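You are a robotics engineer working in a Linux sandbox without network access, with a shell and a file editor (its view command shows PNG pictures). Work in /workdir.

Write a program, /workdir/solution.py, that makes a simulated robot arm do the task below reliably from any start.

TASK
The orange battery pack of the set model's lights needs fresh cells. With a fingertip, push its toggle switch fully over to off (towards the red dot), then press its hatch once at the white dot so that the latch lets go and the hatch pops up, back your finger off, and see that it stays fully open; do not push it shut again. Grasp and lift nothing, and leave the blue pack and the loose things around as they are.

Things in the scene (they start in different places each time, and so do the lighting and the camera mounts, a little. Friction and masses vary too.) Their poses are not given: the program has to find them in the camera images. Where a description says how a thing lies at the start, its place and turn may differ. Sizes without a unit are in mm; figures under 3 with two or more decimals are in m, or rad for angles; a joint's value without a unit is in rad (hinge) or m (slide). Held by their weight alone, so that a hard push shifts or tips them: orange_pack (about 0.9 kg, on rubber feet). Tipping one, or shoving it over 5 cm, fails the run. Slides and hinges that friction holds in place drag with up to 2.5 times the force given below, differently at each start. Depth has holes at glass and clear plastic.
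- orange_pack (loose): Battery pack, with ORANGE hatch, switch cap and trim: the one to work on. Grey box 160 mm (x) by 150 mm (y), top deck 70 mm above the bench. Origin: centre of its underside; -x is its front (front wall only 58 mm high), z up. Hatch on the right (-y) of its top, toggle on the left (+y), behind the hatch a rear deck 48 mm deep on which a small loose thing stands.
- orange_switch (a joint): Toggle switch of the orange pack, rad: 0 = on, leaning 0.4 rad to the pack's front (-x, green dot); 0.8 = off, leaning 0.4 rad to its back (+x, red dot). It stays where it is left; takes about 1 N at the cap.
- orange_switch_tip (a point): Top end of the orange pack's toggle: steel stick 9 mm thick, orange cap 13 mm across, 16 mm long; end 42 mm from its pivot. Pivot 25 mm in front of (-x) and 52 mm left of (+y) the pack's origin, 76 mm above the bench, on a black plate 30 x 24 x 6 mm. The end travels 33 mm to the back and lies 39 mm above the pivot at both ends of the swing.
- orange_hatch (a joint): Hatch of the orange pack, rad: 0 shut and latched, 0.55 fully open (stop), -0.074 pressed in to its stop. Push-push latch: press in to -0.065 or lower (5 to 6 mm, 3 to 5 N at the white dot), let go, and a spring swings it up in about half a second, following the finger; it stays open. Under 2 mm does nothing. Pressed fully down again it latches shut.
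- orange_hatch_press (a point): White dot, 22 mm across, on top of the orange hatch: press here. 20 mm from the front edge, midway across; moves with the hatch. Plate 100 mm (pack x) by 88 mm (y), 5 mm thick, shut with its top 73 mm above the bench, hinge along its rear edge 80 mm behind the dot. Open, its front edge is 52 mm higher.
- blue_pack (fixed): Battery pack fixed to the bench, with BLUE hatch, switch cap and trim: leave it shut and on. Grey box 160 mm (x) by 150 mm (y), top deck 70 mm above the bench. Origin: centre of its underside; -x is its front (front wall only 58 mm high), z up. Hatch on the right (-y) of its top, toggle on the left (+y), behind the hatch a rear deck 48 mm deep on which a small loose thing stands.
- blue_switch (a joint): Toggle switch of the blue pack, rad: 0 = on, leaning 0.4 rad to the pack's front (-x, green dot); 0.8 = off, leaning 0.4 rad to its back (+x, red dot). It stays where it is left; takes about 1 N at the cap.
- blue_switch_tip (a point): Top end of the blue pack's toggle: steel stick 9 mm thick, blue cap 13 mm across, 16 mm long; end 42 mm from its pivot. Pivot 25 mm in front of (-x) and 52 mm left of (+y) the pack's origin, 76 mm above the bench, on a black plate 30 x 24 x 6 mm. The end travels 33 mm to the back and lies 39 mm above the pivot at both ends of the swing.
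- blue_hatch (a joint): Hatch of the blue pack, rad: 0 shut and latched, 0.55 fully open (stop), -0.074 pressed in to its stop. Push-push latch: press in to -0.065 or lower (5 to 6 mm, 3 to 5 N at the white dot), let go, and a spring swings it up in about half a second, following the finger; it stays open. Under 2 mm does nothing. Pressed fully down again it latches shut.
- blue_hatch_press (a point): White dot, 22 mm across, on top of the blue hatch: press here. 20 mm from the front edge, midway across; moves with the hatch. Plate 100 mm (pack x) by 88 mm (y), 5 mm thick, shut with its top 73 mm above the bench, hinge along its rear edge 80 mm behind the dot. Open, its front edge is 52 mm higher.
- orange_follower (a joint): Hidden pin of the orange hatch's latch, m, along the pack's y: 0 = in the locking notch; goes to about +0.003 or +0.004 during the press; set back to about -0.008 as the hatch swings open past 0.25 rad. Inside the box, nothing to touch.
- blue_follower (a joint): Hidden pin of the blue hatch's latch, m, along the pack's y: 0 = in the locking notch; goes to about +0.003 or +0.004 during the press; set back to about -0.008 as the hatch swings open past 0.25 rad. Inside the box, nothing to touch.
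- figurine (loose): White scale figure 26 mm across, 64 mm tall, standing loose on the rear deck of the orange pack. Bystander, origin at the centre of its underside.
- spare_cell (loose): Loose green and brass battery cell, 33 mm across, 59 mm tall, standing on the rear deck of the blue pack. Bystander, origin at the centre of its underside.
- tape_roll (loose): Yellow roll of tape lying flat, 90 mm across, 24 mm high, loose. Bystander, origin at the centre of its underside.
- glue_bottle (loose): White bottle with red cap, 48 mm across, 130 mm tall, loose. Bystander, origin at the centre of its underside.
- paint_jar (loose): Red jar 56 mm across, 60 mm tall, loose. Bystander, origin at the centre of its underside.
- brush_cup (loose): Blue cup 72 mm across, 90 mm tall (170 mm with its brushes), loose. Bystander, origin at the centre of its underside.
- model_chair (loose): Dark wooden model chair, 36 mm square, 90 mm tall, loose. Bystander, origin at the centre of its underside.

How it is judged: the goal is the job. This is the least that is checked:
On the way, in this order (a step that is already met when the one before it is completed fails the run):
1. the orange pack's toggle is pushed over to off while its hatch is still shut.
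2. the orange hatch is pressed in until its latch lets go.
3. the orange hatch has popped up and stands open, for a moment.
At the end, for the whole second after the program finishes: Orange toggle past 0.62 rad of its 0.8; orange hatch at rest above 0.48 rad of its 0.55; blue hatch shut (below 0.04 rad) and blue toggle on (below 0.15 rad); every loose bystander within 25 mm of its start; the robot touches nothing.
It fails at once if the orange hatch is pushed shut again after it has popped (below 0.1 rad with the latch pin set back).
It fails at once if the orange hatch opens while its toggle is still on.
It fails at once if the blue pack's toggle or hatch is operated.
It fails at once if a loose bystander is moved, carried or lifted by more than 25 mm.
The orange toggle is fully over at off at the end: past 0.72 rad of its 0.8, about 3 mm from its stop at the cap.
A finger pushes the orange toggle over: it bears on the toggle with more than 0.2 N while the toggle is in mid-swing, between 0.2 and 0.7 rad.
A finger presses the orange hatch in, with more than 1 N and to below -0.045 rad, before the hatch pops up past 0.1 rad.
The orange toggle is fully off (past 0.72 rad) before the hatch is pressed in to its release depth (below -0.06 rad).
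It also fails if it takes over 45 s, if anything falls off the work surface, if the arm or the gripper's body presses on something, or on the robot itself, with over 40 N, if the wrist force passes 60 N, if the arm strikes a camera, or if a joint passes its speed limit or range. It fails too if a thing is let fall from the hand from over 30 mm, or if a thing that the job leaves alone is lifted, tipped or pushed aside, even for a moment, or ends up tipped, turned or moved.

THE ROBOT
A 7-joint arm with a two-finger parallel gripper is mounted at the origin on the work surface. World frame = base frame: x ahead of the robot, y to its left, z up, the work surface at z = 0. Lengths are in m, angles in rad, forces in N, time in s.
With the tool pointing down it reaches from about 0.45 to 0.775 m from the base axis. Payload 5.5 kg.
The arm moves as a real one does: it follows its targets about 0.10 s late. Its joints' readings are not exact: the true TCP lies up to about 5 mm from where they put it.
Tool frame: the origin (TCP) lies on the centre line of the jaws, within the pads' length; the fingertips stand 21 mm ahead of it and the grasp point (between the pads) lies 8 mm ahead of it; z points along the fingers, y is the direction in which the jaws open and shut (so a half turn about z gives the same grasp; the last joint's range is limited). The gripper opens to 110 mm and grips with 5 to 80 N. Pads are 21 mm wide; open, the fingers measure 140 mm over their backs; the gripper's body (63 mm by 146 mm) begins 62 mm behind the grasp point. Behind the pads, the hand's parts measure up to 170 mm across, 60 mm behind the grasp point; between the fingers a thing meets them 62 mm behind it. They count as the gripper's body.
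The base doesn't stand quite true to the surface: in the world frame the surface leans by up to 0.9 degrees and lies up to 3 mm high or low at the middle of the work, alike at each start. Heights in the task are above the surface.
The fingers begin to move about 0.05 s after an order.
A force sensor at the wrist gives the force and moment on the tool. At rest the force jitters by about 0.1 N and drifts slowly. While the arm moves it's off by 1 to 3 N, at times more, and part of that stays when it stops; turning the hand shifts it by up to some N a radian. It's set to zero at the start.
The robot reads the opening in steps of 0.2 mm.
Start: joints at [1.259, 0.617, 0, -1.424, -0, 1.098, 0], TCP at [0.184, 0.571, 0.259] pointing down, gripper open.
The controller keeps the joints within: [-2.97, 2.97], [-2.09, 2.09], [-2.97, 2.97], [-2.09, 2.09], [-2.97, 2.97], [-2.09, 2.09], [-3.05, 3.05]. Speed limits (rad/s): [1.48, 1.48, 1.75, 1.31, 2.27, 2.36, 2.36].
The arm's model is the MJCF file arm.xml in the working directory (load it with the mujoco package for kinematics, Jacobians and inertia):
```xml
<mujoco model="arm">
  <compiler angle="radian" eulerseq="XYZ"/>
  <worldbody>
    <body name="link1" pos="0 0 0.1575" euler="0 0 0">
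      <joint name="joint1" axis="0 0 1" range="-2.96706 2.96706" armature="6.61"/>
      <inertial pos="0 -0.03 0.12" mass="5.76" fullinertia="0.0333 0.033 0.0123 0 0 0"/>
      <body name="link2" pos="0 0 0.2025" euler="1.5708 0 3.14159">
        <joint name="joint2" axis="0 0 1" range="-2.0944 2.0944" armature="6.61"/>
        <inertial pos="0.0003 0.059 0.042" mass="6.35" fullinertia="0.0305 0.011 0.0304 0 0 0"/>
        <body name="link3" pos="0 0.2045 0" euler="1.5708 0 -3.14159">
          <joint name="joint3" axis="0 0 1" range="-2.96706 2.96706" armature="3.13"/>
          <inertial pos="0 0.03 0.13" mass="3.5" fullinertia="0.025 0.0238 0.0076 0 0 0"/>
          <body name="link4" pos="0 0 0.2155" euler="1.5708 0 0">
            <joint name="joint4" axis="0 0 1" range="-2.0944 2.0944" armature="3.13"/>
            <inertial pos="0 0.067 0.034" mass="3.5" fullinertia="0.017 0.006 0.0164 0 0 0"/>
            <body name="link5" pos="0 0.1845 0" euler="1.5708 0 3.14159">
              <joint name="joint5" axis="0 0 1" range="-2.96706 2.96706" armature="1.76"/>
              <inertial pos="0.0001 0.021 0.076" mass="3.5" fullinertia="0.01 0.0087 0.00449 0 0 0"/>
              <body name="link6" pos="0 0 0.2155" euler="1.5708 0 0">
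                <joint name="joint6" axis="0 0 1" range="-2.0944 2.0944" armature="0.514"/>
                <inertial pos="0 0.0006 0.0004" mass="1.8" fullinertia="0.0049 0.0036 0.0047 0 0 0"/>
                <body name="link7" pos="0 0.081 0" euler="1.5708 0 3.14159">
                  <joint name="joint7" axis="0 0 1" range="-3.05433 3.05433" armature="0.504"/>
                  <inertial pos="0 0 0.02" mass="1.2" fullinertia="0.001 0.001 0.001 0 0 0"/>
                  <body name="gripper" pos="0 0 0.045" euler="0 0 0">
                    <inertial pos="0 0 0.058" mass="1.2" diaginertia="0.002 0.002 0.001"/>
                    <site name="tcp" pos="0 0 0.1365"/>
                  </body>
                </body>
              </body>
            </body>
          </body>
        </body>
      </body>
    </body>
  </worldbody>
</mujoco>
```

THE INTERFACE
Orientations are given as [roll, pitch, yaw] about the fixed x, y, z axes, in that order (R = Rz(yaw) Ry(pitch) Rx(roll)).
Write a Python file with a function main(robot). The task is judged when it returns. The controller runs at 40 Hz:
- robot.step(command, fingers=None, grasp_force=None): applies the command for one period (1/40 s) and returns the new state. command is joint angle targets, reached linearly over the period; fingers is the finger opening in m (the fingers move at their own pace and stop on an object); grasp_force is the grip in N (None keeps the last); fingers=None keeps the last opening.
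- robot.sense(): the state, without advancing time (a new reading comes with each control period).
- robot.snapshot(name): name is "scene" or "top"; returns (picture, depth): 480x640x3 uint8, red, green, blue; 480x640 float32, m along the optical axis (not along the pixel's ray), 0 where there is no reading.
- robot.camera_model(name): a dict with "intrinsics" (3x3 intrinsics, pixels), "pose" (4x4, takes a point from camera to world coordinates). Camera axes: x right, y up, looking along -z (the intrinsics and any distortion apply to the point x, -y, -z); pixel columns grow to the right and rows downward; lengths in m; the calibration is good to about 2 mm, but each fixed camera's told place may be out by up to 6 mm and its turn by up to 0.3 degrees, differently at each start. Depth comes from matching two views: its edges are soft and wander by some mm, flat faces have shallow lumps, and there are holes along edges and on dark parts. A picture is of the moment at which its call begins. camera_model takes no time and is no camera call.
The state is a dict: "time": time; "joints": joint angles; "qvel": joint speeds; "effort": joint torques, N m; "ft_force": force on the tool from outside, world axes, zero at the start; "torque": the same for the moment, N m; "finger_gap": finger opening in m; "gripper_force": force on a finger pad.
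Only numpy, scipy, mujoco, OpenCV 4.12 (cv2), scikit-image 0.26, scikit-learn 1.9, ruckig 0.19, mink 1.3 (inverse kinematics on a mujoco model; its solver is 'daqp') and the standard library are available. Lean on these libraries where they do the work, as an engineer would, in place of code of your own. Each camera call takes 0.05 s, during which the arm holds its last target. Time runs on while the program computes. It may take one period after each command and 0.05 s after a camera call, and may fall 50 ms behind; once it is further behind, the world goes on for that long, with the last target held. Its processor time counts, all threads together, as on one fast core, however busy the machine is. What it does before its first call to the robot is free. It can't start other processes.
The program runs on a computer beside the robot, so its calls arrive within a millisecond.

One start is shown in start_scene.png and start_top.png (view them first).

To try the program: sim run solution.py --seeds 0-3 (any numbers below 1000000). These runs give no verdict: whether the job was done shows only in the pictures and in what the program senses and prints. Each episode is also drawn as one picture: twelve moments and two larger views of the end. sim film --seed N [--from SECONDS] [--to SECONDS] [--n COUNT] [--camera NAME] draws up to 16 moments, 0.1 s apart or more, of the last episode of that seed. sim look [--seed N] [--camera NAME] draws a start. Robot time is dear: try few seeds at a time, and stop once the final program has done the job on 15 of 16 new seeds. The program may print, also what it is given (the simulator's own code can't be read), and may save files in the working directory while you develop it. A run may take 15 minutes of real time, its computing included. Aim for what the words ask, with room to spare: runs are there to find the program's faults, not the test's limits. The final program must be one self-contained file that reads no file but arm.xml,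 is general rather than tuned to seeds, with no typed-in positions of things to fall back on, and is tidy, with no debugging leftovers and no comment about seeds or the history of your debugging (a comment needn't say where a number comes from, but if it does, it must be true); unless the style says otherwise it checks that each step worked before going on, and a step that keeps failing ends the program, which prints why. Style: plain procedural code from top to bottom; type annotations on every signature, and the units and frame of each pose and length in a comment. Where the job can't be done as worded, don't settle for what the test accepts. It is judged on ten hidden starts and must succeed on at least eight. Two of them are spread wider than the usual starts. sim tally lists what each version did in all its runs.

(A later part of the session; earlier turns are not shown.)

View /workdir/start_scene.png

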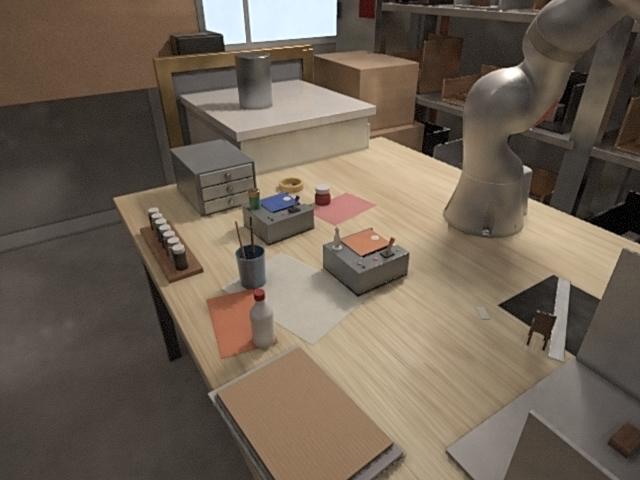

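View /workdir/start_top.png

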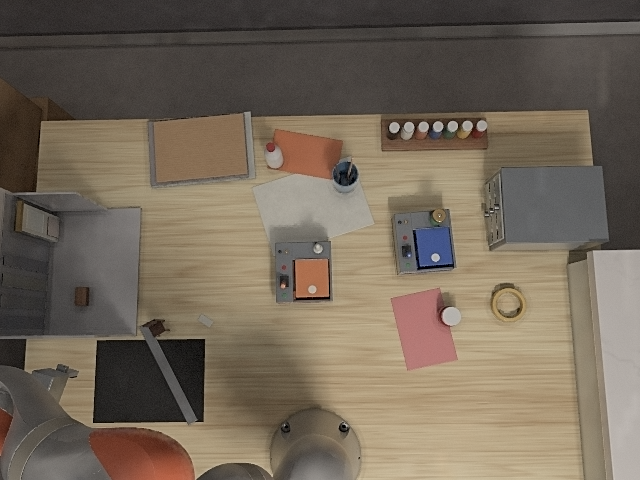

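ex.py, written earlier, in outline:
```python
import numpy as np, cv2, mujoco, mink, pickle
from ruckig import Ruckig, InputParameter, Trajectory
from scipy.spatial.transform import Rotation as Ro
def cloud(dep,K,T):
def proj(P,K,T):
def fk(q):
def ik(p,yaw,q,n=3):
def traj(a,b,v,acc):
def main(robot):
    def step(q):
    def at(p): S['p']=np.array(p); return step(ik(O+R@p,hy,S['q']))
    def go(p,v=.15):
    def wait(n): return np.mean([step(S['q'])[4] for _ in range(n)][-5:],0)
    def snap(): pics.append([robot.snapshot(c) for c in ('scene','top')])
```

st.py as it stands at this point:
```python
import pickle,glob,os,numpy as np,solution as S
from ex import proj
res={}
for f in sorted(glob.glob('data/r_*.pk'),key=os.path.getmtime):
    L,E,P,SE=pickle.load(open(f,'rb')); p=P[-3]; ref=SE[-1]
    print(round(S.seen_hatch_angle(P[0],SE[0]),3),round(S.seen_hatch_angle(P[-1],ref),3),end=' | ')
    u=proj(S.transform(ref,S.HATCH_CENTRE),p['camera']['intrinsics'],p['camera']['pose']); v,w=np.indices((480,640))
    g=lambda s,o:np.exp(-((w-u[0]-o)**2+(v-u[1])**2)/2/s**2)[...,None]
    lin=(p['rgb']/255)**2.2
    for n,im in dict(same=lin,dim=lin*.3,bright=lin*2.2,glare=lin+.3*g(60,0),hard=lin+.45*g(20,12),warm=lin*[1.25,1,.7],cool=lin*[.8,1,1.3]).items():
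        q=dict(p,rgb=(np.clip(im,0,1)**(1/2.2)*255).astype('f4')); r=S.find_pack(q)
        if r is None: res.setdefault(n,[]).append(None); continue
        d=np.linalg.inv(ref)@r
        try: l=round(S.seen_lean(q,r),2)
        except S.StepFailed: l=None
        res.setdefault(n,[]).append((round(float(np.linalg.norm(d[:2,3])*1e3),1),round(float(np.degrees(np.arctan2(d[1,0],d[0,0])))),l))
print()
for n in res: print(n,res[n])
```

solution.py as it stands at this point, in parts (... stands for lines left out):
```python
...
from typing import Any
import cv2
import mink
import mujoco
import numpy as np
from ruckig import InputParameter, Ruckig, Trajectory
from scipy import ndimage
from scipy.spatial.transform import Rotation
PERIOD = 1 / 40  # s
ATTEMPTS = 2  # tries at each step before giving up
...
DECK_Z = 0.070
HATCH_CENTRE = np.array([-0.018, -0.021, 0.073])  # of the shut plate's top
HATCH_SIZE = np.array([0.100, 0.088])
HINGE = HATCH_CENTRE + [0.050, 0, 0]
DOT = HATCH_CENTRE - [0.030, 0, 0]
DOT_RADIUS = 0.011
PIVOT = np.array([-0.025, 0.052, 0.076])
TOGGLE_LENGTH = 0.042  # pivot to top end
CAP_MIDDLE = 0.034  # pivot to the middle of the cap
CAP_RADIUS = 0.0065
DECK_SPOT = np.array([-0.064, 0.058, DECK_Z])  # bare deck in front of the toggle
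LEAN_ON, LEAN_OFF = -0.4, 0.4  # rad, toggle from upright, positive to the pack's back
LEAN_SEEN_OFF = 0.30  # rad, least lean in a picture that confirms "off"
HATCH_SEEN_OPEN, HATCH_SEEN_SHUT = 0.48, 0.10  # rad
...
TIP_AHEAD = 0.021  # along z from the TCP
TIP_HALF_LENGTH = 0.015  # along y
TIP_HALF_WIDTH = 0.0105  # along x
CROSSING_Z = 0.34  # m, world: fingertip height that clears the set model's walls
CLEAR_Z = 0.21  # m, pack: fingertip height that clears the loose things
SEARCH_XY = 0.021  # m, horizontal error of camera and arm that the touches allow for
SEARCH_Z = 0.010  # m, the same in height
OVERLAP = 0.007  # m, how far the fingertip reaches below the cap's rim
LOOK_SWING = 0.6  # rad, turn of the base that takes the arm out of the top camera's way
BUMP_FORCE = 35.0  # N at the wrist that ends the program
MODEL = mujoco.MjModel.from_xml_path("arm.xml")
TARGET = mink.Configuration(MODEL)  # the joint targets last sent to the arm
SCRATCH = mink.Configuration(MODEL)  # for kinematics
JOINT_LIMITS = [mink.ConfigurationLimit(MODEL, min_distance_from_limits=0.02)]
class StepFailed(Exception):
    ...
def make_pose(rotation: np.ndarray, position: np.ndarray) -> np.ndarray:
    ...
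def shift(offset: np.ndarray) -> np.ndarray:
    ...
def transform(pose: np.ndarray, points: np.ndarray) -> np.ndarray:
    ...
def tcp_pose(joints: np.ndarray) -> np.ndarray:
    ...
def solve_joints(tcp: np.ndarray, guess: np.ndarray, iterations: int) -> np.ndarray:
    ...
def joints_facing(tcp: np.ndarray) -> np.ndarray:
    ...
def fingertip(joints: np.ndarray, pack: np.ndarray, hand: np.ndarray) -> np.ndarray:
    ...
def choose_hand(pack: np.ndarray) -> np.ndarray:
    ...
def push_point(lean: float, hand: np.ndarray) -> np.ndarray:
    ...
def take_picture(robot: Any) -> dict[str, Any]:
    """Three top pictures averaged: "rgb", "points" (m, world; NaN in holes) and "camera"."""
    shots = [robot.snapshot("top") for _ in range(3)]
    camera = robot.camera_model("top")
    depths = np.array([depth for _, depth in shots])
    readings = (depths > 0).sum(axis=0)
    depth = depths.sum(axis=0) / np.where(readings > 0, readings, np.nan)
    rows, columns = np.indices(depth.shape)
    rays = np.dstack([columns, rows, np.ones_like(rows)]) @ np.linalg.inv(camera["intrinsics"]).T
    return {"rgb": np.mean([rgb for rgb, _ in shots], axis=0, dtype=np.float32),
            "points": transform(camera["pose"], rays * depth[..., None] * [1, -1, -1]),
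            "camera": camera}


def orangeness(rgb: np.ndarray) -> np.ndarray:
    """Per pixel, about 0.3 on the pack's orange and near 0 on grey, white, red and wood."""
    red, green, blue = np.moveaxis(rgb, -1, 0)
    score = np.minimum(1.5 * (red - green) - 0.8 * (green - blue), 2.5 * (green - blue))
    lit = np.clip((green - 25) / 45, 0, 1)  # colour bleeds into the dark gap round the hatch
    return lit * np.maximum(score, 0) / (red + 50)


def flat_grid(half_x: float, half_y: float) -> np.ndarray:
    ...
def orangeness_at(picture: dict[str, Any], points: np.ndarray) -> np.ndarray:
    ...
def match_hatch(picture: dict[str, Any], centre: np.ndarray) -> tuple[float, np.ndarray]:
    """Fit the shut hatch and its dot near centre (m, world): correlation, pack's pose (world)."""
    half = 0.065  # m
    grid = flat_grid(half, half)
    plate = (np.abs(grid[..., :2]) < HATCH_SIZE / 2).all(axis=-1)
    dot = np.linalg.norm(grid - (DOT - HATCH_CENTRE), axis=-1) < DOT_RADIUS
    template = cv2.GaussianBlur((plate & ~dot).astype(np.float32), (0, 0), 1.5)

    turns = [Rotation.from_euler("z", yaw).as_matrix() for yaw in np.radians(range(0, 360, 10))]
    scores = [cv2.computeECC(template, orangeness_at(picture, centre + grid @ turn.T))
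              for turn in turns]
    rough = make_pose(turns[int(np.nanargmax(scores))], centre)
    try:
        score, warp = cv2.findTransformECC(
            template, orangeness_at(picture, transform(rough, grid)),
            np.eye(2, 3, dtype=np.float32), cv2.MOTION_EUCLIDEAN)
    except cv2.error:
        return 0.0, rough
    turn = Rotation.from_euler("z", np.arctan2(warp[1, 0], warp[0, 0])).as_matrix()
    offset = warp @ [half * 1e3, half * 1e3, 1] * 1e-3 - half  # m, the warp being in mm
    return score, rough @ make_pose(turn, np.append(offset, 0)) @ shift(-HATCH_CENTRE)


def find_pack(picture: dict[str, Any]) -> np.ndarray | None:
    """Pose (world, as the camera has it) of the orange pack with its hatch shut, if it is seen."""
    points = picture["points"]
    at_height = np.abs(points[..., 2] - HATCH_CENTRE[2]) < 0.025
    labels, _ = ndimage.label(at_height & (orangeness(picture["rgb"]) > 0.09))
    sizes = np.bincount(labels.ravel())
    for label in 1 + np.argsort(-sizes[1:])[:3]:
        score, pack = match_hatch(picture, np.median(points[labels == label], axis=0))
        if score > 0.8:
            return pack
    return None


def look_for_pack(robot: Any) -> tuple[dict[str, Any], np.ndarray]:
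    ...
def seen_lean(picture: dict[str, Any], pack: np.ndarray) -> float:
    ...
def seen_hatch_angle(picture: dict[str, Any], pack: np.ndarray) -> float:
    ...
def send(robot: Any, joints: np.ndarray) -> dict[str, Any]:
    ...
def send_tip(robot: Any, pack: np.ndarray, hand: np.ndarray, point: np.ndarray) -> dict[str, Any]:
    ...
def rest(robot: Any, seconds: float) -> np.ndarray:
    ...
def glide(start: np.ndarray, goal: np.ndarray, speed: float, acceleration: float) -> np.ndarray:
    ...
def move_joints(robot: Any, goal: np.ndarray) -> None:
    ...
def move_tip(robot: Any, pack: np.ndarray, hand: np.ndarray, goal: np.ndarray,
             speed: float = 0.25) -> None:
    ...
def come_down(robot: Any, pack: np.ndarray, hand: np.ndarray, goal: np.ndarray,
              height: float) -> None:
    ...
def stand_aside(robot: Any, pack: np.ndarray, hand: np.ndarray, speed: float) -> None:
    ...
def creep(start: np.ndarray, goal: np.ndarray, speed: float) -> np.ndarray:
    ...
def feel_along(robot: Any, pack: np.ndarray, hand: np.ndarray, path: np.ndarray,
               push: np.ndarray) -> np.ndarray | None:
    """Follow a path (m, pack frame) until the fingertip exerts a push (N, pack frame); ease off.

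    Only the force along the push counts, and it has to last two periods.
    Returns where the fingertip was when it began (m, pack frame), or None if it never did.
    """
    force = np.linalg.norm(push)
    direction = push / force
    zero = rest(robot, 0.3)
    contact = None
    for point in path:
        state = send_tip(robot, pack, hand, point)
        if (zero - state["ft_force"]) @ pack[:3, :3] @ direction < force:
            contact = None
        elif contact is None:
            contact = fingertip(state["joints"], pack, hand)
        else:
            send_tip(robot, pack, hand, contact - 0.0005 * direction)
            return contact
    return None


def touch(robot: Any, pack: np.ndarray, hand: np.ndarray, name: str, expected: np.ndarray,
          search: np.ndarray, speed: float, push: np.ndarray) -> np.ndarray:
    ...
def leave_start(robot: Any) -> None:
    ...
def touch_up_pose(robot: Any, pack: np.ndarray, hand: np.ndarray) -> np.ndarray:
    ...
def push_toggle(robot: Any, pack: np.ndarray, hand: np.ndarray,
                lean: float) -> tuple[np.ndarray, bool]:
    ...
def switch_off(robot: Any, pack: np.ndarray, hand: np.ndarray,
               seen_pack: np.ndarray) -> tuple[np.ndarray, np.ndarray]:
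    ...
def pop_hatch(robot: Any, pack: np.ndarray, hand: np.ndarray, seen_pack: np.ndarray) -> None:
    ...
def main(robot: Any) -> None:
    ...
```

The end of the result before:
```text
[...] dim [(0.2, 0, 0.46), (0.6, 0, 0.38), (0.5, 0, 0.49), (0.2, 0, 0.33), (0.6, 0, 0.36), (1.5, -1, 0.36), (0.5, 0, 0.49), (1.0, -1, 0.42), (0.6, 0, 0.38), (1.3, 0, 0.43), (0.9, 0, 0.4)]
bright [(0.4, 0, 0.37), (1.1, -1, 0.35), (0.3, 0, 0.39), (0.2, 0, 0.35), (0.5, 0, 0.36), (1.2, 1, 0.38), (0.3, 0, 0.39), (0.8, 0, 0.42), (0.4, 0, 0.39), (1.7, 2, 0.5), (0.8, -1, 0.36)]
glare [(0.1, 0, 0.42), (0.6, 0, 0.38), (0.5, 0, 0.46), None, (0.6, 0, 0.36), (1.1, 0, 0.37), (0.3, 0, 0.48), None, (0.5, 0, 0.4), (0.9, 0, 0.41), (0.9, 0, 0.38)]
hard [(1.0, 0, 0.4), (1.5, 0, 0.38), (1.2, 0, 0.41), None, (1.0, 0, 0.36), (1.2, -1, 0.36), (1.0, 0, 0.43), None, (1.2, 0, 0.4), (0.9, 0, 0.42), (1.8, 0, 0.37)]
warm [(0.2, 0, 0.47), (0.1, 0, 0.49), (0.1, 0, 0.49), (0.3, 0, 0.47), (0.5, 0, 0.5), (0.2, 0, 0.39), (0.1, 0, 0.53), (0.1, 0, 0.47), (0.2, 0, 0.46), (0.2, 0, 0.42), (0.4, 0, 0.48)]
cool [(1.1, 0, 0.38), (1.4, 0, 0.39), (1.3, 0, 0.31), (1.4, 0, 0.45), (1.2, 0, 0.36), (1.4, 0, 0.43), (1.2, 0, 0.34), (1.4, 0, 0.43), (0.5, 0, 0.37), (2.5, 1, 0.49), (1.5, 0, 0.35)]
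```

```bash
cd /workdir; cat > st2.py <<'E'
import pickle,glob,os,numpy as np,solution as S,cv2
from ex import proj
from scipy import ndimage
o=[]
for f in np.array(sorted(glob.glob('data/r_*.pk'),key=os.path.getmtime))[[3,7,0]]:
    L,E,P,SE=pickle.load(open(f,'rb')); p=P[-3]; ref=SE[-1]
    u=proj(S.transform(ref,S.HATCH_CENTRE),p['camera']['intrinsics'],p['camera']['pose']); v,w=np.indices((480,640))
    lin=(p['rgb']/255)**2.2+.3*np.exp(-((w-u[0])**2+(v-u[1])**2)/2/60**2)[...,None]
    q=dict(p,rgb=(np.clip(lin,0,1)**(1/2.2)*255).astype('f4'))
    O=S.orangeness(q['rgb']); m=(abs(q['points'][...,2]-.073)<.025)&(O>.09); l,_=ndimage.label(m)
    print(f,q['rgb'][int(u[1]),int(u[0])],O[int(u[1]),int(u[0])],np.sort(np.bincount(l.ravel()))[::-1][1:6],S.match_hatch(q,S.transform(ref,S.HATCH_CENTRE))[0])
E
python st2.py
```

```text
data/r_648_69.pk [197.30038 164.86916 156.24525] 0.08718043 [261  33  31   6   5] 0.9655870446655422
data/r_529_294.pk [179.23248 159.40492 154.01094] 0.058826543 [1345  116   49   35    9] 0.9357173860314294
data/r_576_146.pk [209.48445 173.29724 160.65552] 0.12179655 [1097   28   15   10    6] 0.9820651322957645
```

```bash
cd /workdir; sed -i 's/> 0.09))/> 0.045))/' solution.py; python st.py | tail -7; python off.py | head -6 | cut -c1-100
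```

```text
same [(0.0, 0, 0.39), (0.1, 0, 0.39), (0.1, 0, 0.43), (0.1, 0, 0.37), (0.0, 0, 0.38), (0.1, 0, 0.37), (0.0, 0, 0.41), (0.1, 0, 0.44), (0.0, 0, 0.42), (0.1, 0, 0.44), (0.0, 0, 0.37)]
dim [(0.2, 0, 0.46), (0.6, 0, 0.38), (0.5, 0, 0.49), (0.2, 0, 0.33), (0.6, 0, 0.36), (1.5, -1, 0.35), (0.5, 0, 0.49), (56.6, 179, 0.58), (0.6, 0, 0.38), (1.4, 0, 0.43), (0.9, 0, 0.41)]
bright [(0.3, 0, 0.37), (1.1, 0, 0.35), (0.2, 0, 0.4), (0.2, 0, 0.35), (0.5, 0, 0.36), (1.2, 1, 0.38), (0.3, 0, 0.39), (0.8, 0, 0.42), (0.4, 0, 0.38), (1.5, 1, 0.49), (0.8, 0, 0.37)]
glare [(0.1, 0, 0.42), (0.6, 0, 0.38), (0.5, 0, 0.46), (0.2, 0, 0.34), (0.6, 0, 0.36), (1.1, -1, 0.37), (0.3, 0, 0.48), (0.4, 0, 0.45), (0.5, 0, 0.4), (0.9, 0, 0.41), (0.9, 0, 0.38)]
hard [(1.0, 0, 0.41), (1.5, 0, 0.38), (1.3, 0, 0.41), (1.5, 0, 0.38), (1.4, 0, 0.39), (1.2, -1, 0.35), (1.0, 0, 0.43), (55.4, 179, None), (1.3, 0, 0.41), (0.9, 0, 0.42), (1.9, 0, 0.37)]
warm [(0.2, 0, 0.47), (0.3, 0, 0.49), (0.1, 0, 0.49), (0.5, 0, 0.47), None, None, (0.1, 0, 0.53), (0.3, 0, 0.47), None, None, None]
cool [(1.1, 0, 0.38), (1.4, 0, 0.39), (1.3, 0, 0.31), (1.3, 0, 0.45), (1.1, 0, 0.36), (1.3, 0, 0.43), (1.2, 0, 0.34), (1.4, 0, 0.43), (0.6, 0, 0.37), (2.5, 1, 0.48), (1.5, 0, 0.35)]
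[ 0.524 -0.119 -0.002] 7.9 0.9782182804401582 -0.48614038519361064 0.021128688563670908 [-0.164  0.6
[ 0.577  0.146 -0.001] -0.7 0.9809848041721249 -0.43361081813924807 0.013112383284358474 [ 0.391  0.
[0.54  0.247 0.001] -22.7 0.9751049728076085 -0.4095428725507844 0.0227319625487295 [ 0.595  0.838  
[ 0.579 -0.21   0.005] 16.2 0.9752511411630381 -0.4230054110653463 0.005201568253697605 [-0.347  0.7
[ 0.648  0.07  -0.007] -9.2 0.9711933514684149 -0.45690919866157065 0.02532937177893614 [ 0.236  0.8
[ 0.496 -0.258 -0.008] -37.0 0.9750467299738402 -0.42580022530190803 0.01725570546986564 [-0.338  0.
```

```bash
cd /workdir; python - <<'E'
s=open('solution.py').read()
def between(a,b,new):
    global s
    i=s.index(a); j=s.index(b,i); s=s[:i]+new+s[j:]
between("    turns = [Rot","    try:\n        score, warp",'''    surround = flat_grid(half + slack, half + slack)
    best, rough = -1.0, shift(centre)  # rough: pose of the hatch's centre, world
    for yaw in np.radians(range(0, 360, 10)):
        turned = make_pose(Rotation.from_euler("z", yaw).as_matrix(), centre)
        view = orangeness_at(picture, transform(turned, surround))
        _, score, _, place = cv2.minMaxLoc(cv2.matchTemplate(view, template, cv2.TM_CCOEFF_NORMED))
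        if score > best:
            best, rough = score, turned @ shift(np.append(np.array(place) * 1e-3 - slack, 0))
''')
s=s.replace("    half = 0.065  # m\n","    half, slack = 0.065, 0.035  # m: half the template's side, and how far off centre may be\n")
between("    labels, _ = ndimage.label(at_h","    return None",'''    orange = orangeness(picture["rgb"])
    for least in (0.15, 0.05):  # the lower one finds a hatch that glare has paled
        labels, _ = ndimage.label(at_height & (orange > least))
        sizes = np.bincount(labels.ravel())
        for label in 1 + np.argsort(-sizes[1:])[:2]:
            score, pack = match_hatch(picture, np.median(points[labels == label], axis=0))
            if score > 0.85:
                return pack
''')
open('solution.py','w').write(s)
E
python st.py | tail -7; python off.py | head -6 | awk '{print $1,$2,$3,$4,$5,$6,$7,$(NF-1)}'; awk 'length>100' solution.py
```

```text
same [(0.0, 0, 0.38), (0.0, 0, 0.39), (0.0, 0, 0.42), (0.0, 0, 0.36), (0.1, 0, 0.38), (0.0, 0, 0.37), (0.0, 0, 0.41), (0.0, 0, 0.44), (0.0, 0, 0.43), (0.0, 0, 0.44), (0.1, 0, 0.36)]
dim [(0.2, 0, 0.46), (0.6, 0, 0.38), (0.5, 0, 0.49), (1.8, 0, 0.34), (0.5, 0, 0.35), (1.5, -1, 0.36), (0.5, 0, 0.49), (56.6, 179, 0.58), (0.6, 0, 0.38), (1.4, 0, 0.43), (0.9, 0, 0.4)]
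bright [(0.4, 0, 0.37), (0.9, 0, 0.36), (0.3, 0, 0.4), (0.3, 0, 0.36), (0.5, 0, 0.35), (1.2, 1, 0.38), (0.3, 0, 0.39), (0.8, 0, 0.42), (0.2, 0, 0.39), (2.0, 2, 0.51), (0.8, -1, 0.36)]
glare [(0.1, 0, 0.42), (0.6, 0, 0.38), (0.5, 0, 0.46), (0.2, 0, 0.34), (0.5, 0, 0.36), (1.1, 0, 0.37), (0.3, 0, 0.48), (0.4, 0, 0.45), (0.4, 0, 0.39), (0.9, 0, 0.41), (0.9, 0, 0.38)]
hard [(1.0, 0, 0.4), (1.5, 0, 0.38), (1.1, 0, 0.41), (1.5, 0, 0.38), (1.1, 0, 0.36), (1.1, 0, 0.36), (1.0, 0, 0.43), (1.7, 0, 0.39), (1.1, 0, 0.41), (1.1, 0, 0.42), (1.9, 0, 0.37)]
warm [(0.2, 0, 0.47), (0.0, 0, 0.49), (0.1, 0, 0.49), (0.3, 0, 0.47), (0.6, 0, 0.5), (0.2, 0, 0.39), (0.1, 0, 0.53), (0.1, 0, 0.47), (0.3, 0, 0.45), (0.2, 0, 0.42), (0.4, 0, 0.48)]
cool [(1.1, 0, 0.38), (1.4, 0, 0.39), (1.3, 0, 0.31), (1.5, 0, 0.45), (1.2, 0, 0.36), (1.4, 0, 0.43), (1.3, 0, 0.34), (1.4, 0, 0.43), (0.6, 0, 0.37), (2.7, 1, 0.5), (1.6, 0, 0.36)]
[ 0.524 -0.119 -0.002] 7.9 0.9781876495165297 -0.485069497782388 0.11
[ 0.577 0.146 -0.001] -0.7 0.9809893560070609 -0.4339273508397893 0.16
[0.54 0.247 0.001] -22.6 0.9750881057862123 -0.40782450086214056 0.019967879155112972 0.16
[ 0.579 -0.21 0.006] 16.2 0.9752234636197966 -0.4275254168373382 0.17
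[ 0.648 0.07 -0.006] -9.2 0.9712298785927916 -0.45657480087341107 0.17
[ 0.496 -0.258 -0.008] -37.0 0.9750457352278584 -0.42858321912643027 0.16
```

```bash
cd /workdir; python - <<'E'
s=open('solution.py').read()
i=s.index('    return {"rgb"'); j=s.index("def orangeness(")
s=s[:i]+'''    points = transform(camera["pose"], rays * depth[..., None] * [1, -1, -1])
    rgb = np.mean([colour for colour, _ in shots], axis=0, dtype=np.float32)
    rgb *= 140 / np.median(rgb[np.abs(points[..., 2]) < 0.02, 1])  # same exposure on the bench
    return {"rgb": rgb, "points": points, "camera": camera}


'''+s[j:]
open('solution.py','w').write(s)
t=open('st.py').read().replace("; r=S.find_pack(q)","; m=np.median(q['rgb'][abs(q['points'][...,2])<.02,1]); q['rgb']*=140/m; n=='same' and print(round(m),end=' '); r=S.find_pack(q)")
open('st.py','w').write(t)
E
python st.py;  python off.py | head -6 | cut -c1-95; cat solution.py | sed -n 135,235p
```

```text
0.013 0.558 | 126 0.016 0.574 | 146 0.003 0.553 | 122 0.017 0.568 | 140 0.012 0.558 | 121 0.004 0.556 | 130 -0.008 0.567 | 123 0.014 0.553 | 120 0.01 0.561 | 149 0.016 0.566 | 144 0.011 0.556 | 134 
same [(0.1, 0, 0.38), (0.1, 0, 0.39), (0.1, 0, 0.41), (0.0, 0, 0.36), (0.2, 0, 0.36), (0.3, 0, 0.37), (0.1, 0, 0.4), (0.3, 0, 0.42), (0.1, 0, 0.43), (0.1, 0, 0.43), (0.1, 0, 0.37)]
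dim [(0.1, 0, 0.38), (0.1, 0, 0.39), (0.1, 0, 0.41), (0.0, 0, 0.36), (0.2, 0, 0.36), (0.3, 0, 0.37), (0.1, 0, 0.4), (0.3, 0, 0.42), (0.1, 0, 0.43), (0.1, 0, 0.43), (0.1, 0, 0.37)]
bright [(0.1, 0, 0.38), (0.7, 0, 0.37), (0.1, 0, 0.41), (0.0, 0, 0.36), (0.2, 0, 0.36), (0.2, 0, 0.37), (0.1, 0, 0.4), (0.3, 0, 0.42), (0.4, 0, 0.42), (0.3, 0, 0.44), (0.6, 0, 0.37)]
glare [(0.1, 0, 0.43), (0.6, 0, 0.38), (0.5, 0, 0.46), (0.2, 0, 0.34), (0.5, 0, 0.36), (1.1, 0, 0.37), (0.3, 0, 0.48), (0.4, 0, 0.46), (0.4, 0, 0.39), (0.9, 0, 0.41), (0.9, 0, 0.38)]
hard [(1.0, 0, 0.4), (1.4, 0, 0.38), (1.1, 0, 0.41), (1.5, 0, 0.38), (1.2, 0, 0.37), (1.1, 0, 0.36), (1.0, 0, 0.43), (1.7, 0, 0.39), (1.1, 0, 0.4), (1.0, 0, 0.42), (1.9, 0, 0.37)]
warm [(0.1, 0, 0.47), (0.1, 0, 0.5), (0.1, 0, 0.48), (0.3, 0, 0.47), (0.5, 0, 0.49), (0.0, 0, 0.39), (0.1, 0, 0.5), (0.3, 0, 0.45), (0.3, 0, 0.46), (0.3, 0, 0.42), (0.3, 0, 0.48)]
cool [(1.2, 0, 0.38), (1.4, 0, 0.4), (1.4, 0, 0.3), (1.5, 0, 0.45), (1.2, 0, 0.34), (1.4, 0, 0.44), (1.4, 0, 0.34), (1.7, 0, 0.42), (0.5, 0, 0.38), (2.5, 1, 0.48), (1.6, 0, 0.35)]
[ 0.524 -0.119 -0.002] 7.9 0.9783977299217609 -0.4868433758370814 0.01625038536829365 [-0.164  
[ 0.576  0.146 -0.001] -0.8 0.9786859644160757 -0.4258217186379865 0.011244289855593698 [ 0.391
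[0.54  0.247 0.001] -22.6 0.9727647598571572 -0.3983367475426014 0.019924671480147232 [ 0.595  
[ 0.579 -0.21   0.006] 16.2 0.9735311127463111 -0.41312195227628906 0.0010949172210514184 [-0.3
[ 0.648  0.07  -0.006] -9.2 0.9683830100311821 -0.4521855780626813 0.01931236969308953 [ 0.236 
[ 0.496 -0.259 -0.008] -37.1 0.9731464063374947 -0.4357361969628481 0.016091693622368175 [-0.33

def push_point(lean: float, hand: np.ndarray) -> np.ndarray:
    """Where the fingertip is (m, pack frame) while it bears on the toggle at a lean (rad).

    Until the toggle lies flat on the finger, the finger moves with the cap's rim, so that friction
    does not jam it. Then it slides down the cap, which holds the pack down on the bench.
    """
    along = np.array([np.sin(lean), 0, np.cos(lean)])
    front = PIVOT - CAP_RADIUS * np.array([np.cos(lean), 0, -np.sin(lean)])
    past_flat = lean + np.arcsin(hand[0, 2])  # rad
    if past_flat < 0:
        return front + TOGGLE_LENGTH * along + OVERLAP * hand[:3, 2]
    return front + (TOGGLE_LENGTH - OVERLAP - 0.012 * past_flat) * along


# ---------------------------------------------------------------- seeing

def take_picture(robot: Any) -> dict[str, Any]:
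    """Three top pictures averaged: "rgb", "points" (m, world; NaN in holes) and "camera"."""
    shots = [robot.snapshot("top") for _ in range(3)]
    camera = robot.camera_model("top")
    depths = np.array([depth for _, depth in shots])
    readings = (depths > 0).sum(axis=0)
    depth = depths.sum(axis=0) / np.where(readings > 0, readings, np.nan)
    rows, columns = np.indices(depth.shape)
    rays = np.dstack([columns, rows, np.ones_like(rows)]) @ np.linalg.inv(camera["intrinsics"]).T
    points = transform(camera["pose"], rays * depth[..., None] * [1, -1, -1])
    rgb = np.mean([colour for colour, _ in shots], axis=0, dtype=np.float32)
    rgb *= 140 / np.median(rgb[np.abs(points[..., 2]) < 0.02, 1])  # same exposure on the bench
    return {"rgb": rgb, "points": points, "camera": camera}


def orangeness(rgb: np.ndarray) -> np.ndarray:
    """Per pixel, about 0.3 on the pack's orange and near 0 on grey, white, red and wood."""
    red, green, blue = np.moveaxis(rgb, -1, 0)
    score = np.minimum(1.5 * (red - green) - 0.8 * (green - blue), 2.5 * (green - blue))
    lit = np.clip((green - 25) / 45, 0, 1)  # colour bleeds into the dark gap round the hatch
    return lit * np.maximum(score, 0) / (red + 50)


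def flat_grid(half_x: float, half_y: float) -> np.ndarray:
    """Points (m) 1 mm apart on a level rectangle about the origin; rows go along y."""
    x, y = np.meshgrid(np.arange(-half_x, half_x + 5e-4, 1e-3),
                       np.arange(-half_y, half_y + 5e-4, 1e-3))
    return np.dstack([x, y, np.zeros_like(x)])


def orangeness_at(picture: dict[str, Any], points: np.ndarray) -> np.ndarray:
    """Orangeness of the picture where it shows a grid of points (m, world)."""
    camera = picture["camera"]
    seen = transform(np.linalg.inv(camera["pose"]), points) * [1, -1, -1]
    pixels = (seen / seen[..., 2:]) @ camera["intrinsics"][:2].T
    return orangeness(cv2.remap(picture["rgb"], pixels.astype(np.float32), None, cv2.INTER_LINEAR))


def match_hatch(picture: dict[str, Any], centre: np.ndarray) -> tuple[float, np.ndarray]:
    """Fit the shut hatch and its dot near centre (m, world): correlation, pack's pose (world)."""
    half, slack = 0.065, 0.035  # m: half the template's side, and how far off centre may be
    grid = flat_grid(half, half)
    plate = (np.abs(grid[..., :2]) < HATCH_SIZE / 2).all(axis=-1)
    dot = np.linalg.norm(grid - (DOT - HATCH_CENTRE), axis=-1) < DOT_RADIUS
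    template = cv2.GaussianBlur((plate & ~dot).astype(np.float32), (0, 0), 1.5)

    surround = flat_grid(half + slack, half + slack)
    best, rough = -1.0, shift(centre)  # rough: pose of the hatch's centre, world
    for yaw in np.radians(range(0, 360, 10)):
        turned = make_pose(Rotation.from_euler("z", yaw).as_matrix(), centre)
        view = orangeness_at(picture, transform(turned, surround))
        _, score, _, place = cv2.minMaxLoc(cv2.matchTemplate(view, template, cv2.TM_CCOEFF_NORMED))
        if score > best:
            best, rough = score, turned @ shift(np.append(np.array(place) * 1e-3 - slack, 0))
    try:
        score, warp = cv2.findTransformECC(
            template, orangeness_at(picture, transform(rough, grid)),
            np.eye(2, 3, dtype=np.float32), cv2.MOTION_EUCLIDEAN)
    except cv2.error:
        return 0.0, rough
    turn = Rotation.from_euler("z", np.arctan2(warp[1, 0], warp[0, 0])).as_matrix()
    offset = warp @ [half * 1e3, half * 1e3, 1] * 1e-3 - half  # m, the warp being in mm
    return score, rough @ make_pose(turn, np.append(offset, 0)) @ shift(-HATCH_CENTRE)


def find_pack(picture: dict[str, Any]) -> np.ndarray | None:
    """Pose (world, as the camera has it) of the orange pack with its hatch shut, if it is seen."""
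    points = picture["points"]
    at_height = np.abs(points[..., 2] - HATCH_CENTRE[2]) < 0.025
    orange = orangeness(picture["rgb"])
    for least in (0.15, 0.05):  # the lower one finds a hatch that glare has paled
        labels, _ = ndimage.label(at_height & (orange > least))
        sizes = np.bincount(labels.ravel())
        for label in 1 + np.argsort(-sizes[1:])[:2]:
            score, pack = match_hatch(picture, np.median(points[labels == label], axis=0))
            if score > 0.85:
                return pack
    return None


def look_for_pack(robot: Any) -> tuple[dict[str, Any], np.ndarray]:
    """A picture, and the orange pack's pose in it (world, as the camera has it)."""
    for _ in range(ATTEMPTS):
        picture = take_picture(robot)
```

```bash
cd /workdir; sim run solution.py --seeds 200-207 | grep -v drawn | sed 's/peaks (.*limit)//'
```

```text
seed 200: ran (28.32 s, 0.34 s of it while the program computed)
  : {'wrist_N': 11.26, 'joint_speed': 0.74}
  printed:
    toggle seen at 0.79 rad, stop felt
    hatch seen at 0.59 rad, stop felt
    done: the toggle is off and the hatch stays open
seed 201: ran (27.1 s, 0.33 s of it while the program computed)
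  : {'wrist_N': 12.69, 'joint_speed': 0.74}
  printed:
    toggle seen at 0.80 rad, stop felt
    hatch seen at 0.54 rad, stop felt
    done: the toggle is off and the hatch stays open
seed 202: ran (27.42 s, 0.32 s of it while the program computed)
  : {'wrist_N': 11.59, 'joint_speed': 0.73}
  printed:
    toggle seen at 0.77 rad, stop felt
    hatch seen at 0.57 rad, stop felt
    done: the toggle is off and the hatch stays open
seed 203: ran (27.07 s, 0.34 s of it while the program computed)
  : {'wrist_N': 12.09, 'joint_speed': 0.73}
  printed:
    toggle seen at 0.80 rad, stop felt
    hatch seen at 0.54 rad, stop felt
    done: the toggle is off and the hatch stays open
seed 204: ran (26.75 s, 0.28 s of it while the program computed)
  : {'wrist_N': 12.44, 'joint_speed': 0.73}
  printed:
    toggle seen at 0.80 rad, stop felt
    hatch seen at 0.56 rad, stop felt
    done: the toggle is off and the hatch stays open
seed 205: ran (27.32 s, 0.3 s of it while the program computed)
  : {'wrist_N': 11.61, 'joint_speed': 0.73}
  printed:
    toggle seen at 0.80 rad, stop felt
    hatch seen at 0.57 rad, stop felt
    done: the toggle is off and the hatch stays open
seed 206: ran (27.48 s, 0.31 s of it while the program computed)
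  : {'wrist_N': 12.77, 'joint_speed': 0.74}
  printed:
    toggle seen at 0.80 rad, stop felt
    hatch seen at 0.58 rad, stop felt
    done: the toggle is off and the hatch stays open
seed 207: ran (28.23 s, 0.31 s of it while the program computed)
  : {'wrist_N': 12.2, 'joint_speed': 0.73}
  printed:
    toggle seen at 0.80 rad, stop felt
    hatch seen at 0.58 rad, stop felt
    done: the toggle is off and the hatch stays open
8 run
```

```bash
cd /workdir; sim run solution.py --seeds 208-215 | grep -v -e drawn -e printed | sed 's/peaks (.*limit)//'; sim tally; python - <<'E'
import cv2,glob,numpy as np
for n,r in (('a',range(200,208)),('b',range(208,216))):
    o=[]
    for s in r:
        im=cv2.imread(glob.glob(f'pics/film_*_{s}.png')[0])
        o.append(np.hstack([cv2.resize(im[0:225,0:300][60:200,50:280],(460,280)),cv2.resize(im[675:,600:][120:400,100:560],(460,280))]))
    cv2.imwrite(n+'.png',np.vstack([np.hstack(o[i:i+2]) for i in range(0,8,2)]))
E
```

View /workdir/a.png

View /workdir/b.png

```text
seed 208: ran (27.95 s, 0.33 s of it while the program computed)
  : {'wrist_N': 12.39, 'joint_speed': 0.73}
    toggle seen at 0.75 rad, stop felt
    hatch seen at 0.55 rad, stop felt
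    done: the toggle is off and the hatch stays open
seed 209: ran (29.04 s, 0.32 s of it while the program computed)
  : {'wrist_N': 12.71, 'joint_speed': 0.73}
    toggle seen at 0.80 rad, stop felt
    hatch seen at 0.56 rad, stop felt
    done: the toggle is off and the hatch stays open
seed 210: ran (29.22 s, 0.32 s of it while the program computed)
  : {'wrist_N': 12.63, 'joint_speed': 0.73}
    toggle seen at 0.80 rad, stop felt
    hatch seen at 0.56 rad, stop felt
    done: the toggle is off and the hatch stays open
seed 211: ran (28.49 s, 0.32 s of it while the program computed)
  : {'wrist_N': 12.09, 'joint_speed': 0.73}
    toggle seen at 0.76 rad, stop felt
    hatch seen at 0.57 rad, stop felt
    done: the toggle is off and the hatch stays open
seed 212: ran (28.32 s, 0.3 s of it while the program computed)
  : {'wrist_N': 11.79, 'joint_speed': 0.73}
    toggle seen at 0.80 rad, stop felt
    hatch seen at 0.59 rad, stop felt
    done: the toggle is off and the hatch stays open
seed 213: ran (28.64 s, 0.32 s of it while the program computed)
  : {'wrist_N': 11.23, 'joint_speed': 0.73}
    toggle seen at 0.80 rad, stop felt
    hatch seen at 0.55 rad, stop felt
    done: the toggle is off and the hatch stays open
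seed 214: ran (28.13 s, 0.31 s of it while the program computed)
  : {'wrist_N': 12.62, 'joint_speed': 0.73}
    toggle seen at 0.80 rad, stop felt
    hatch seen at 0.56 rad, stop felt
    done: the toggle is off and the hatch stays open
seed 215: ran (27.52 s, 0.3 s of it while the program computed)
  : {'wrist_N': 11.79, 'joint_speed': 0.74}
    toggle seen at 0.80 rad, stop felt
    hatch seen at 0.57 rad, stop felt
    done: the toggle is off and the hatch stays open
8 run
version 1, cap.py: 6 runs, on seeds 0-5; peak wrist force 0 N, highest fall 0 mm, largest shift of a thing to be left alone 0 mm
version 2, ex.py: 1 runs, on seeds 0; peak wrist force 69 N, highest fall 0 mm, largest shift of a thing to be left alone 0 mm
version 3, ex.py: 1 runs, on seeds 0; peak wrist force 27 N, highest fall 0 mm, largest shift of a thing to be left alone 9 mm
version 4, dbg.py: 3 runs, on seeds 1-3; peak wrist force 20 N, highest fall 0 mm, largest shift of a thing to be left alone 0 mm
version 5, t1.py: 2 runs, on seeds 4-5; peak wrist force 11 N, highest fall 0 mm, largest shift of a thing to be left alone 0 mm
version 6, t2.py: 1 runs, on seeds 6; peak wrist force 13 N, highest fall 0 mm, largest shift of a thing to be left alone 0 mm
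version 7, t1.py: 1 runs, on seeds 7; peak wrist force 11 N, highest fall 0 mm, largest shift of a thing to be left alone 0 mm
version 8, dbg.py: 4 runs, on seeds 100-103; peak wrist force 13 N, highest fall 0 mm, largest shift of a thing to be left alone 0 mm
version 9, solution.py as it stands: 16 runs, on seeds 200-215; peak wrist force 13 N, highest fall 0 mm, largest shift of a thing to be left alone 0 mm
```

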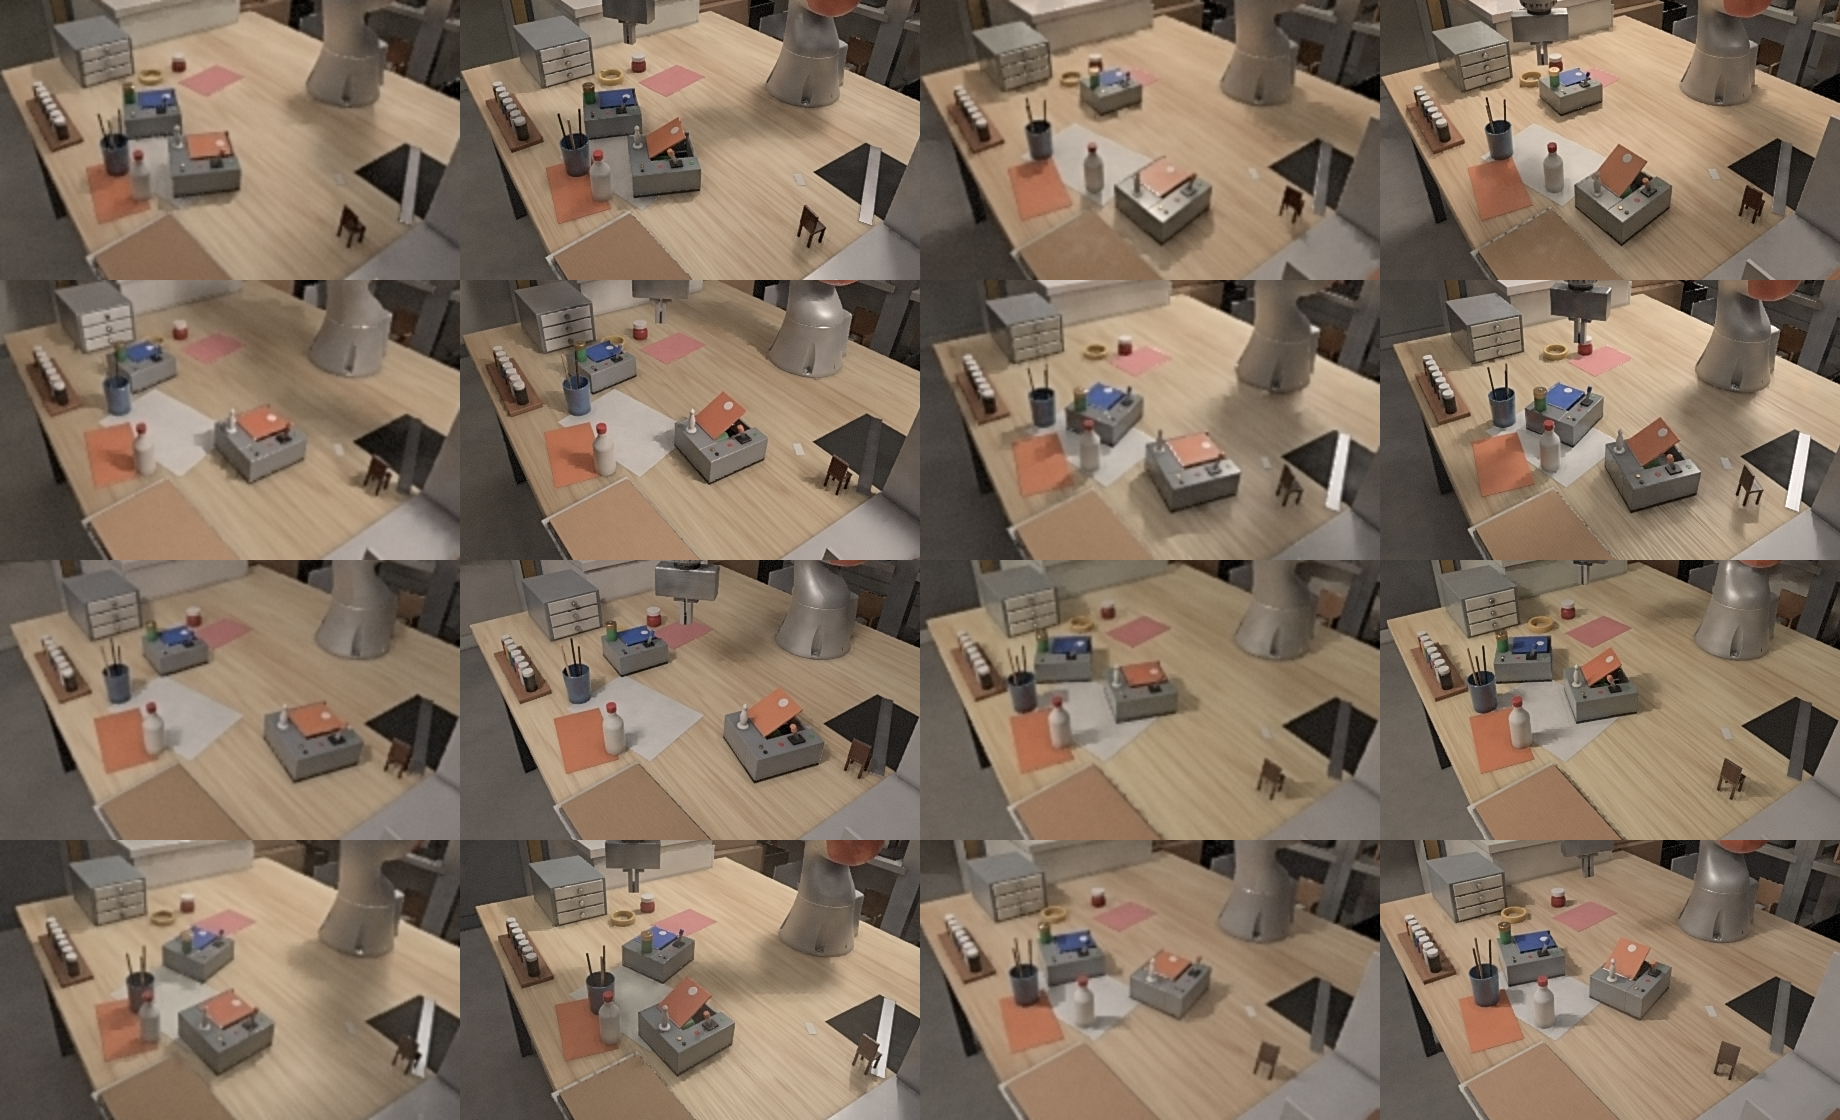

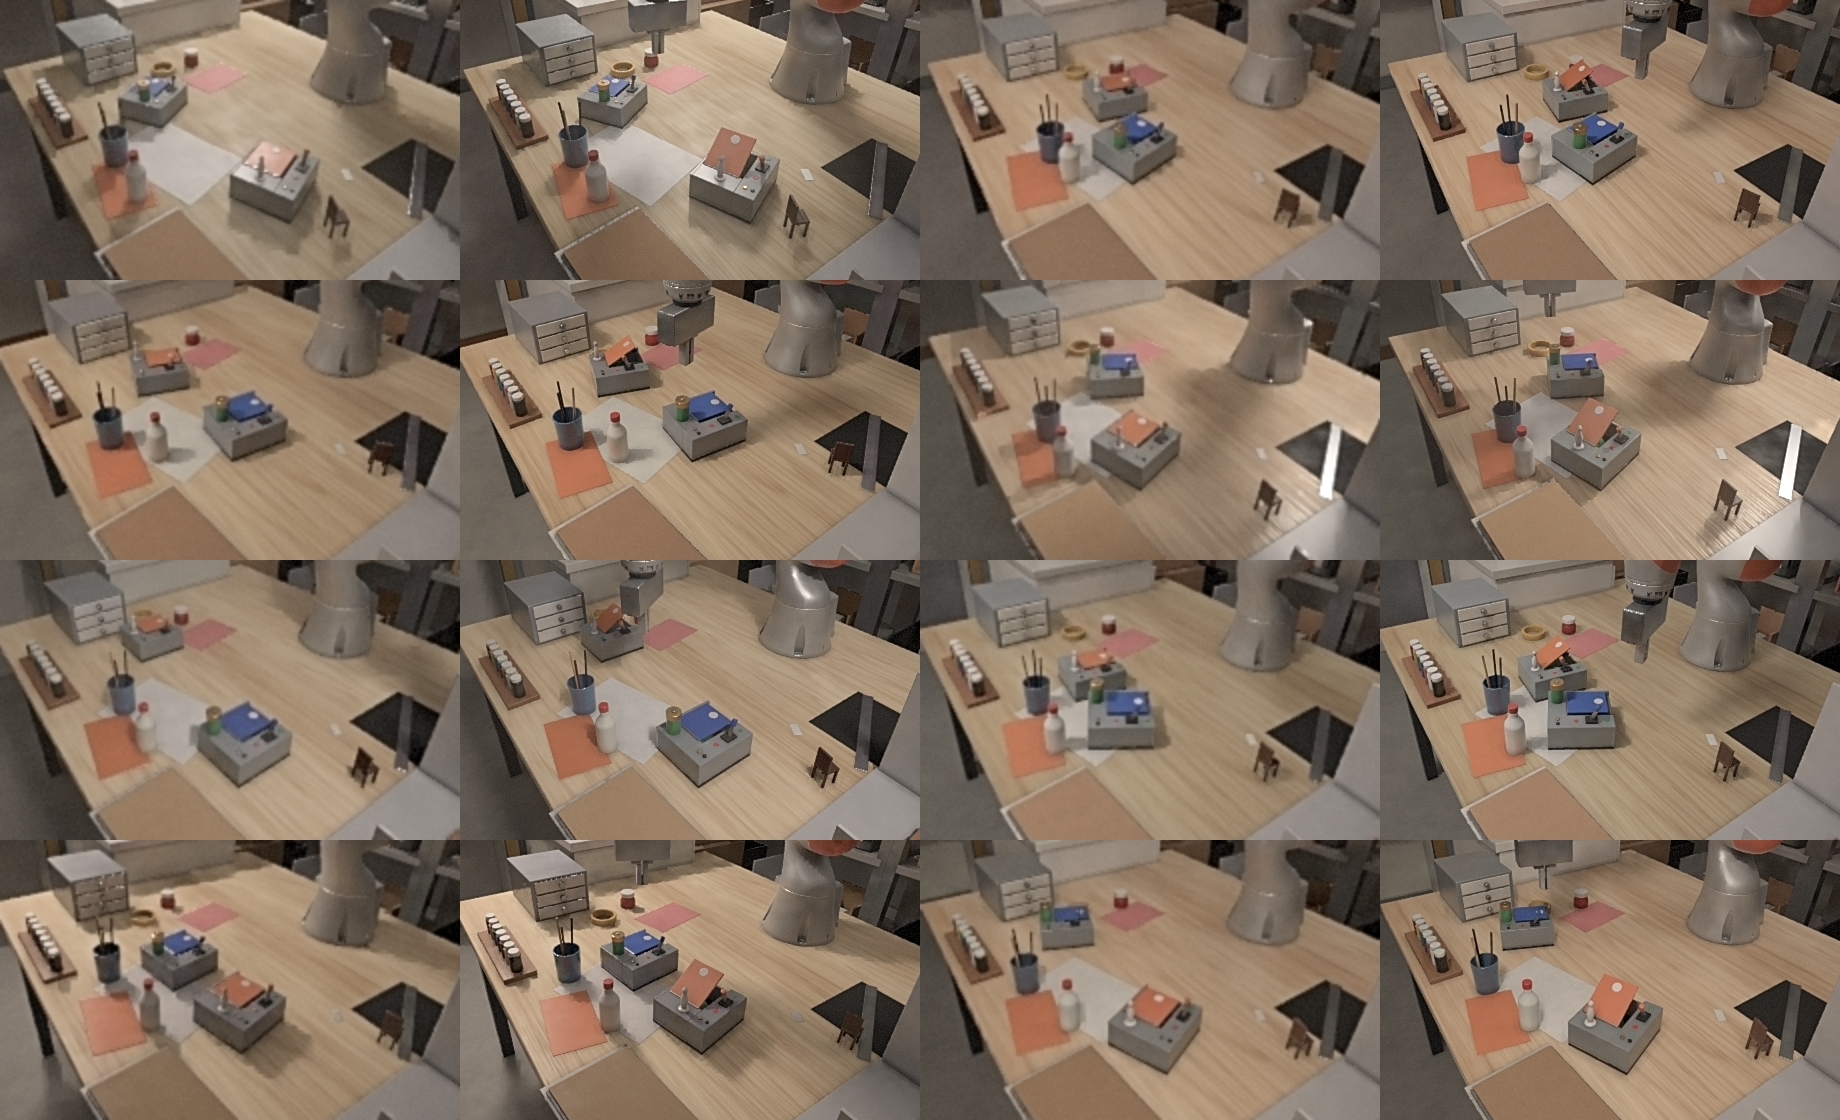

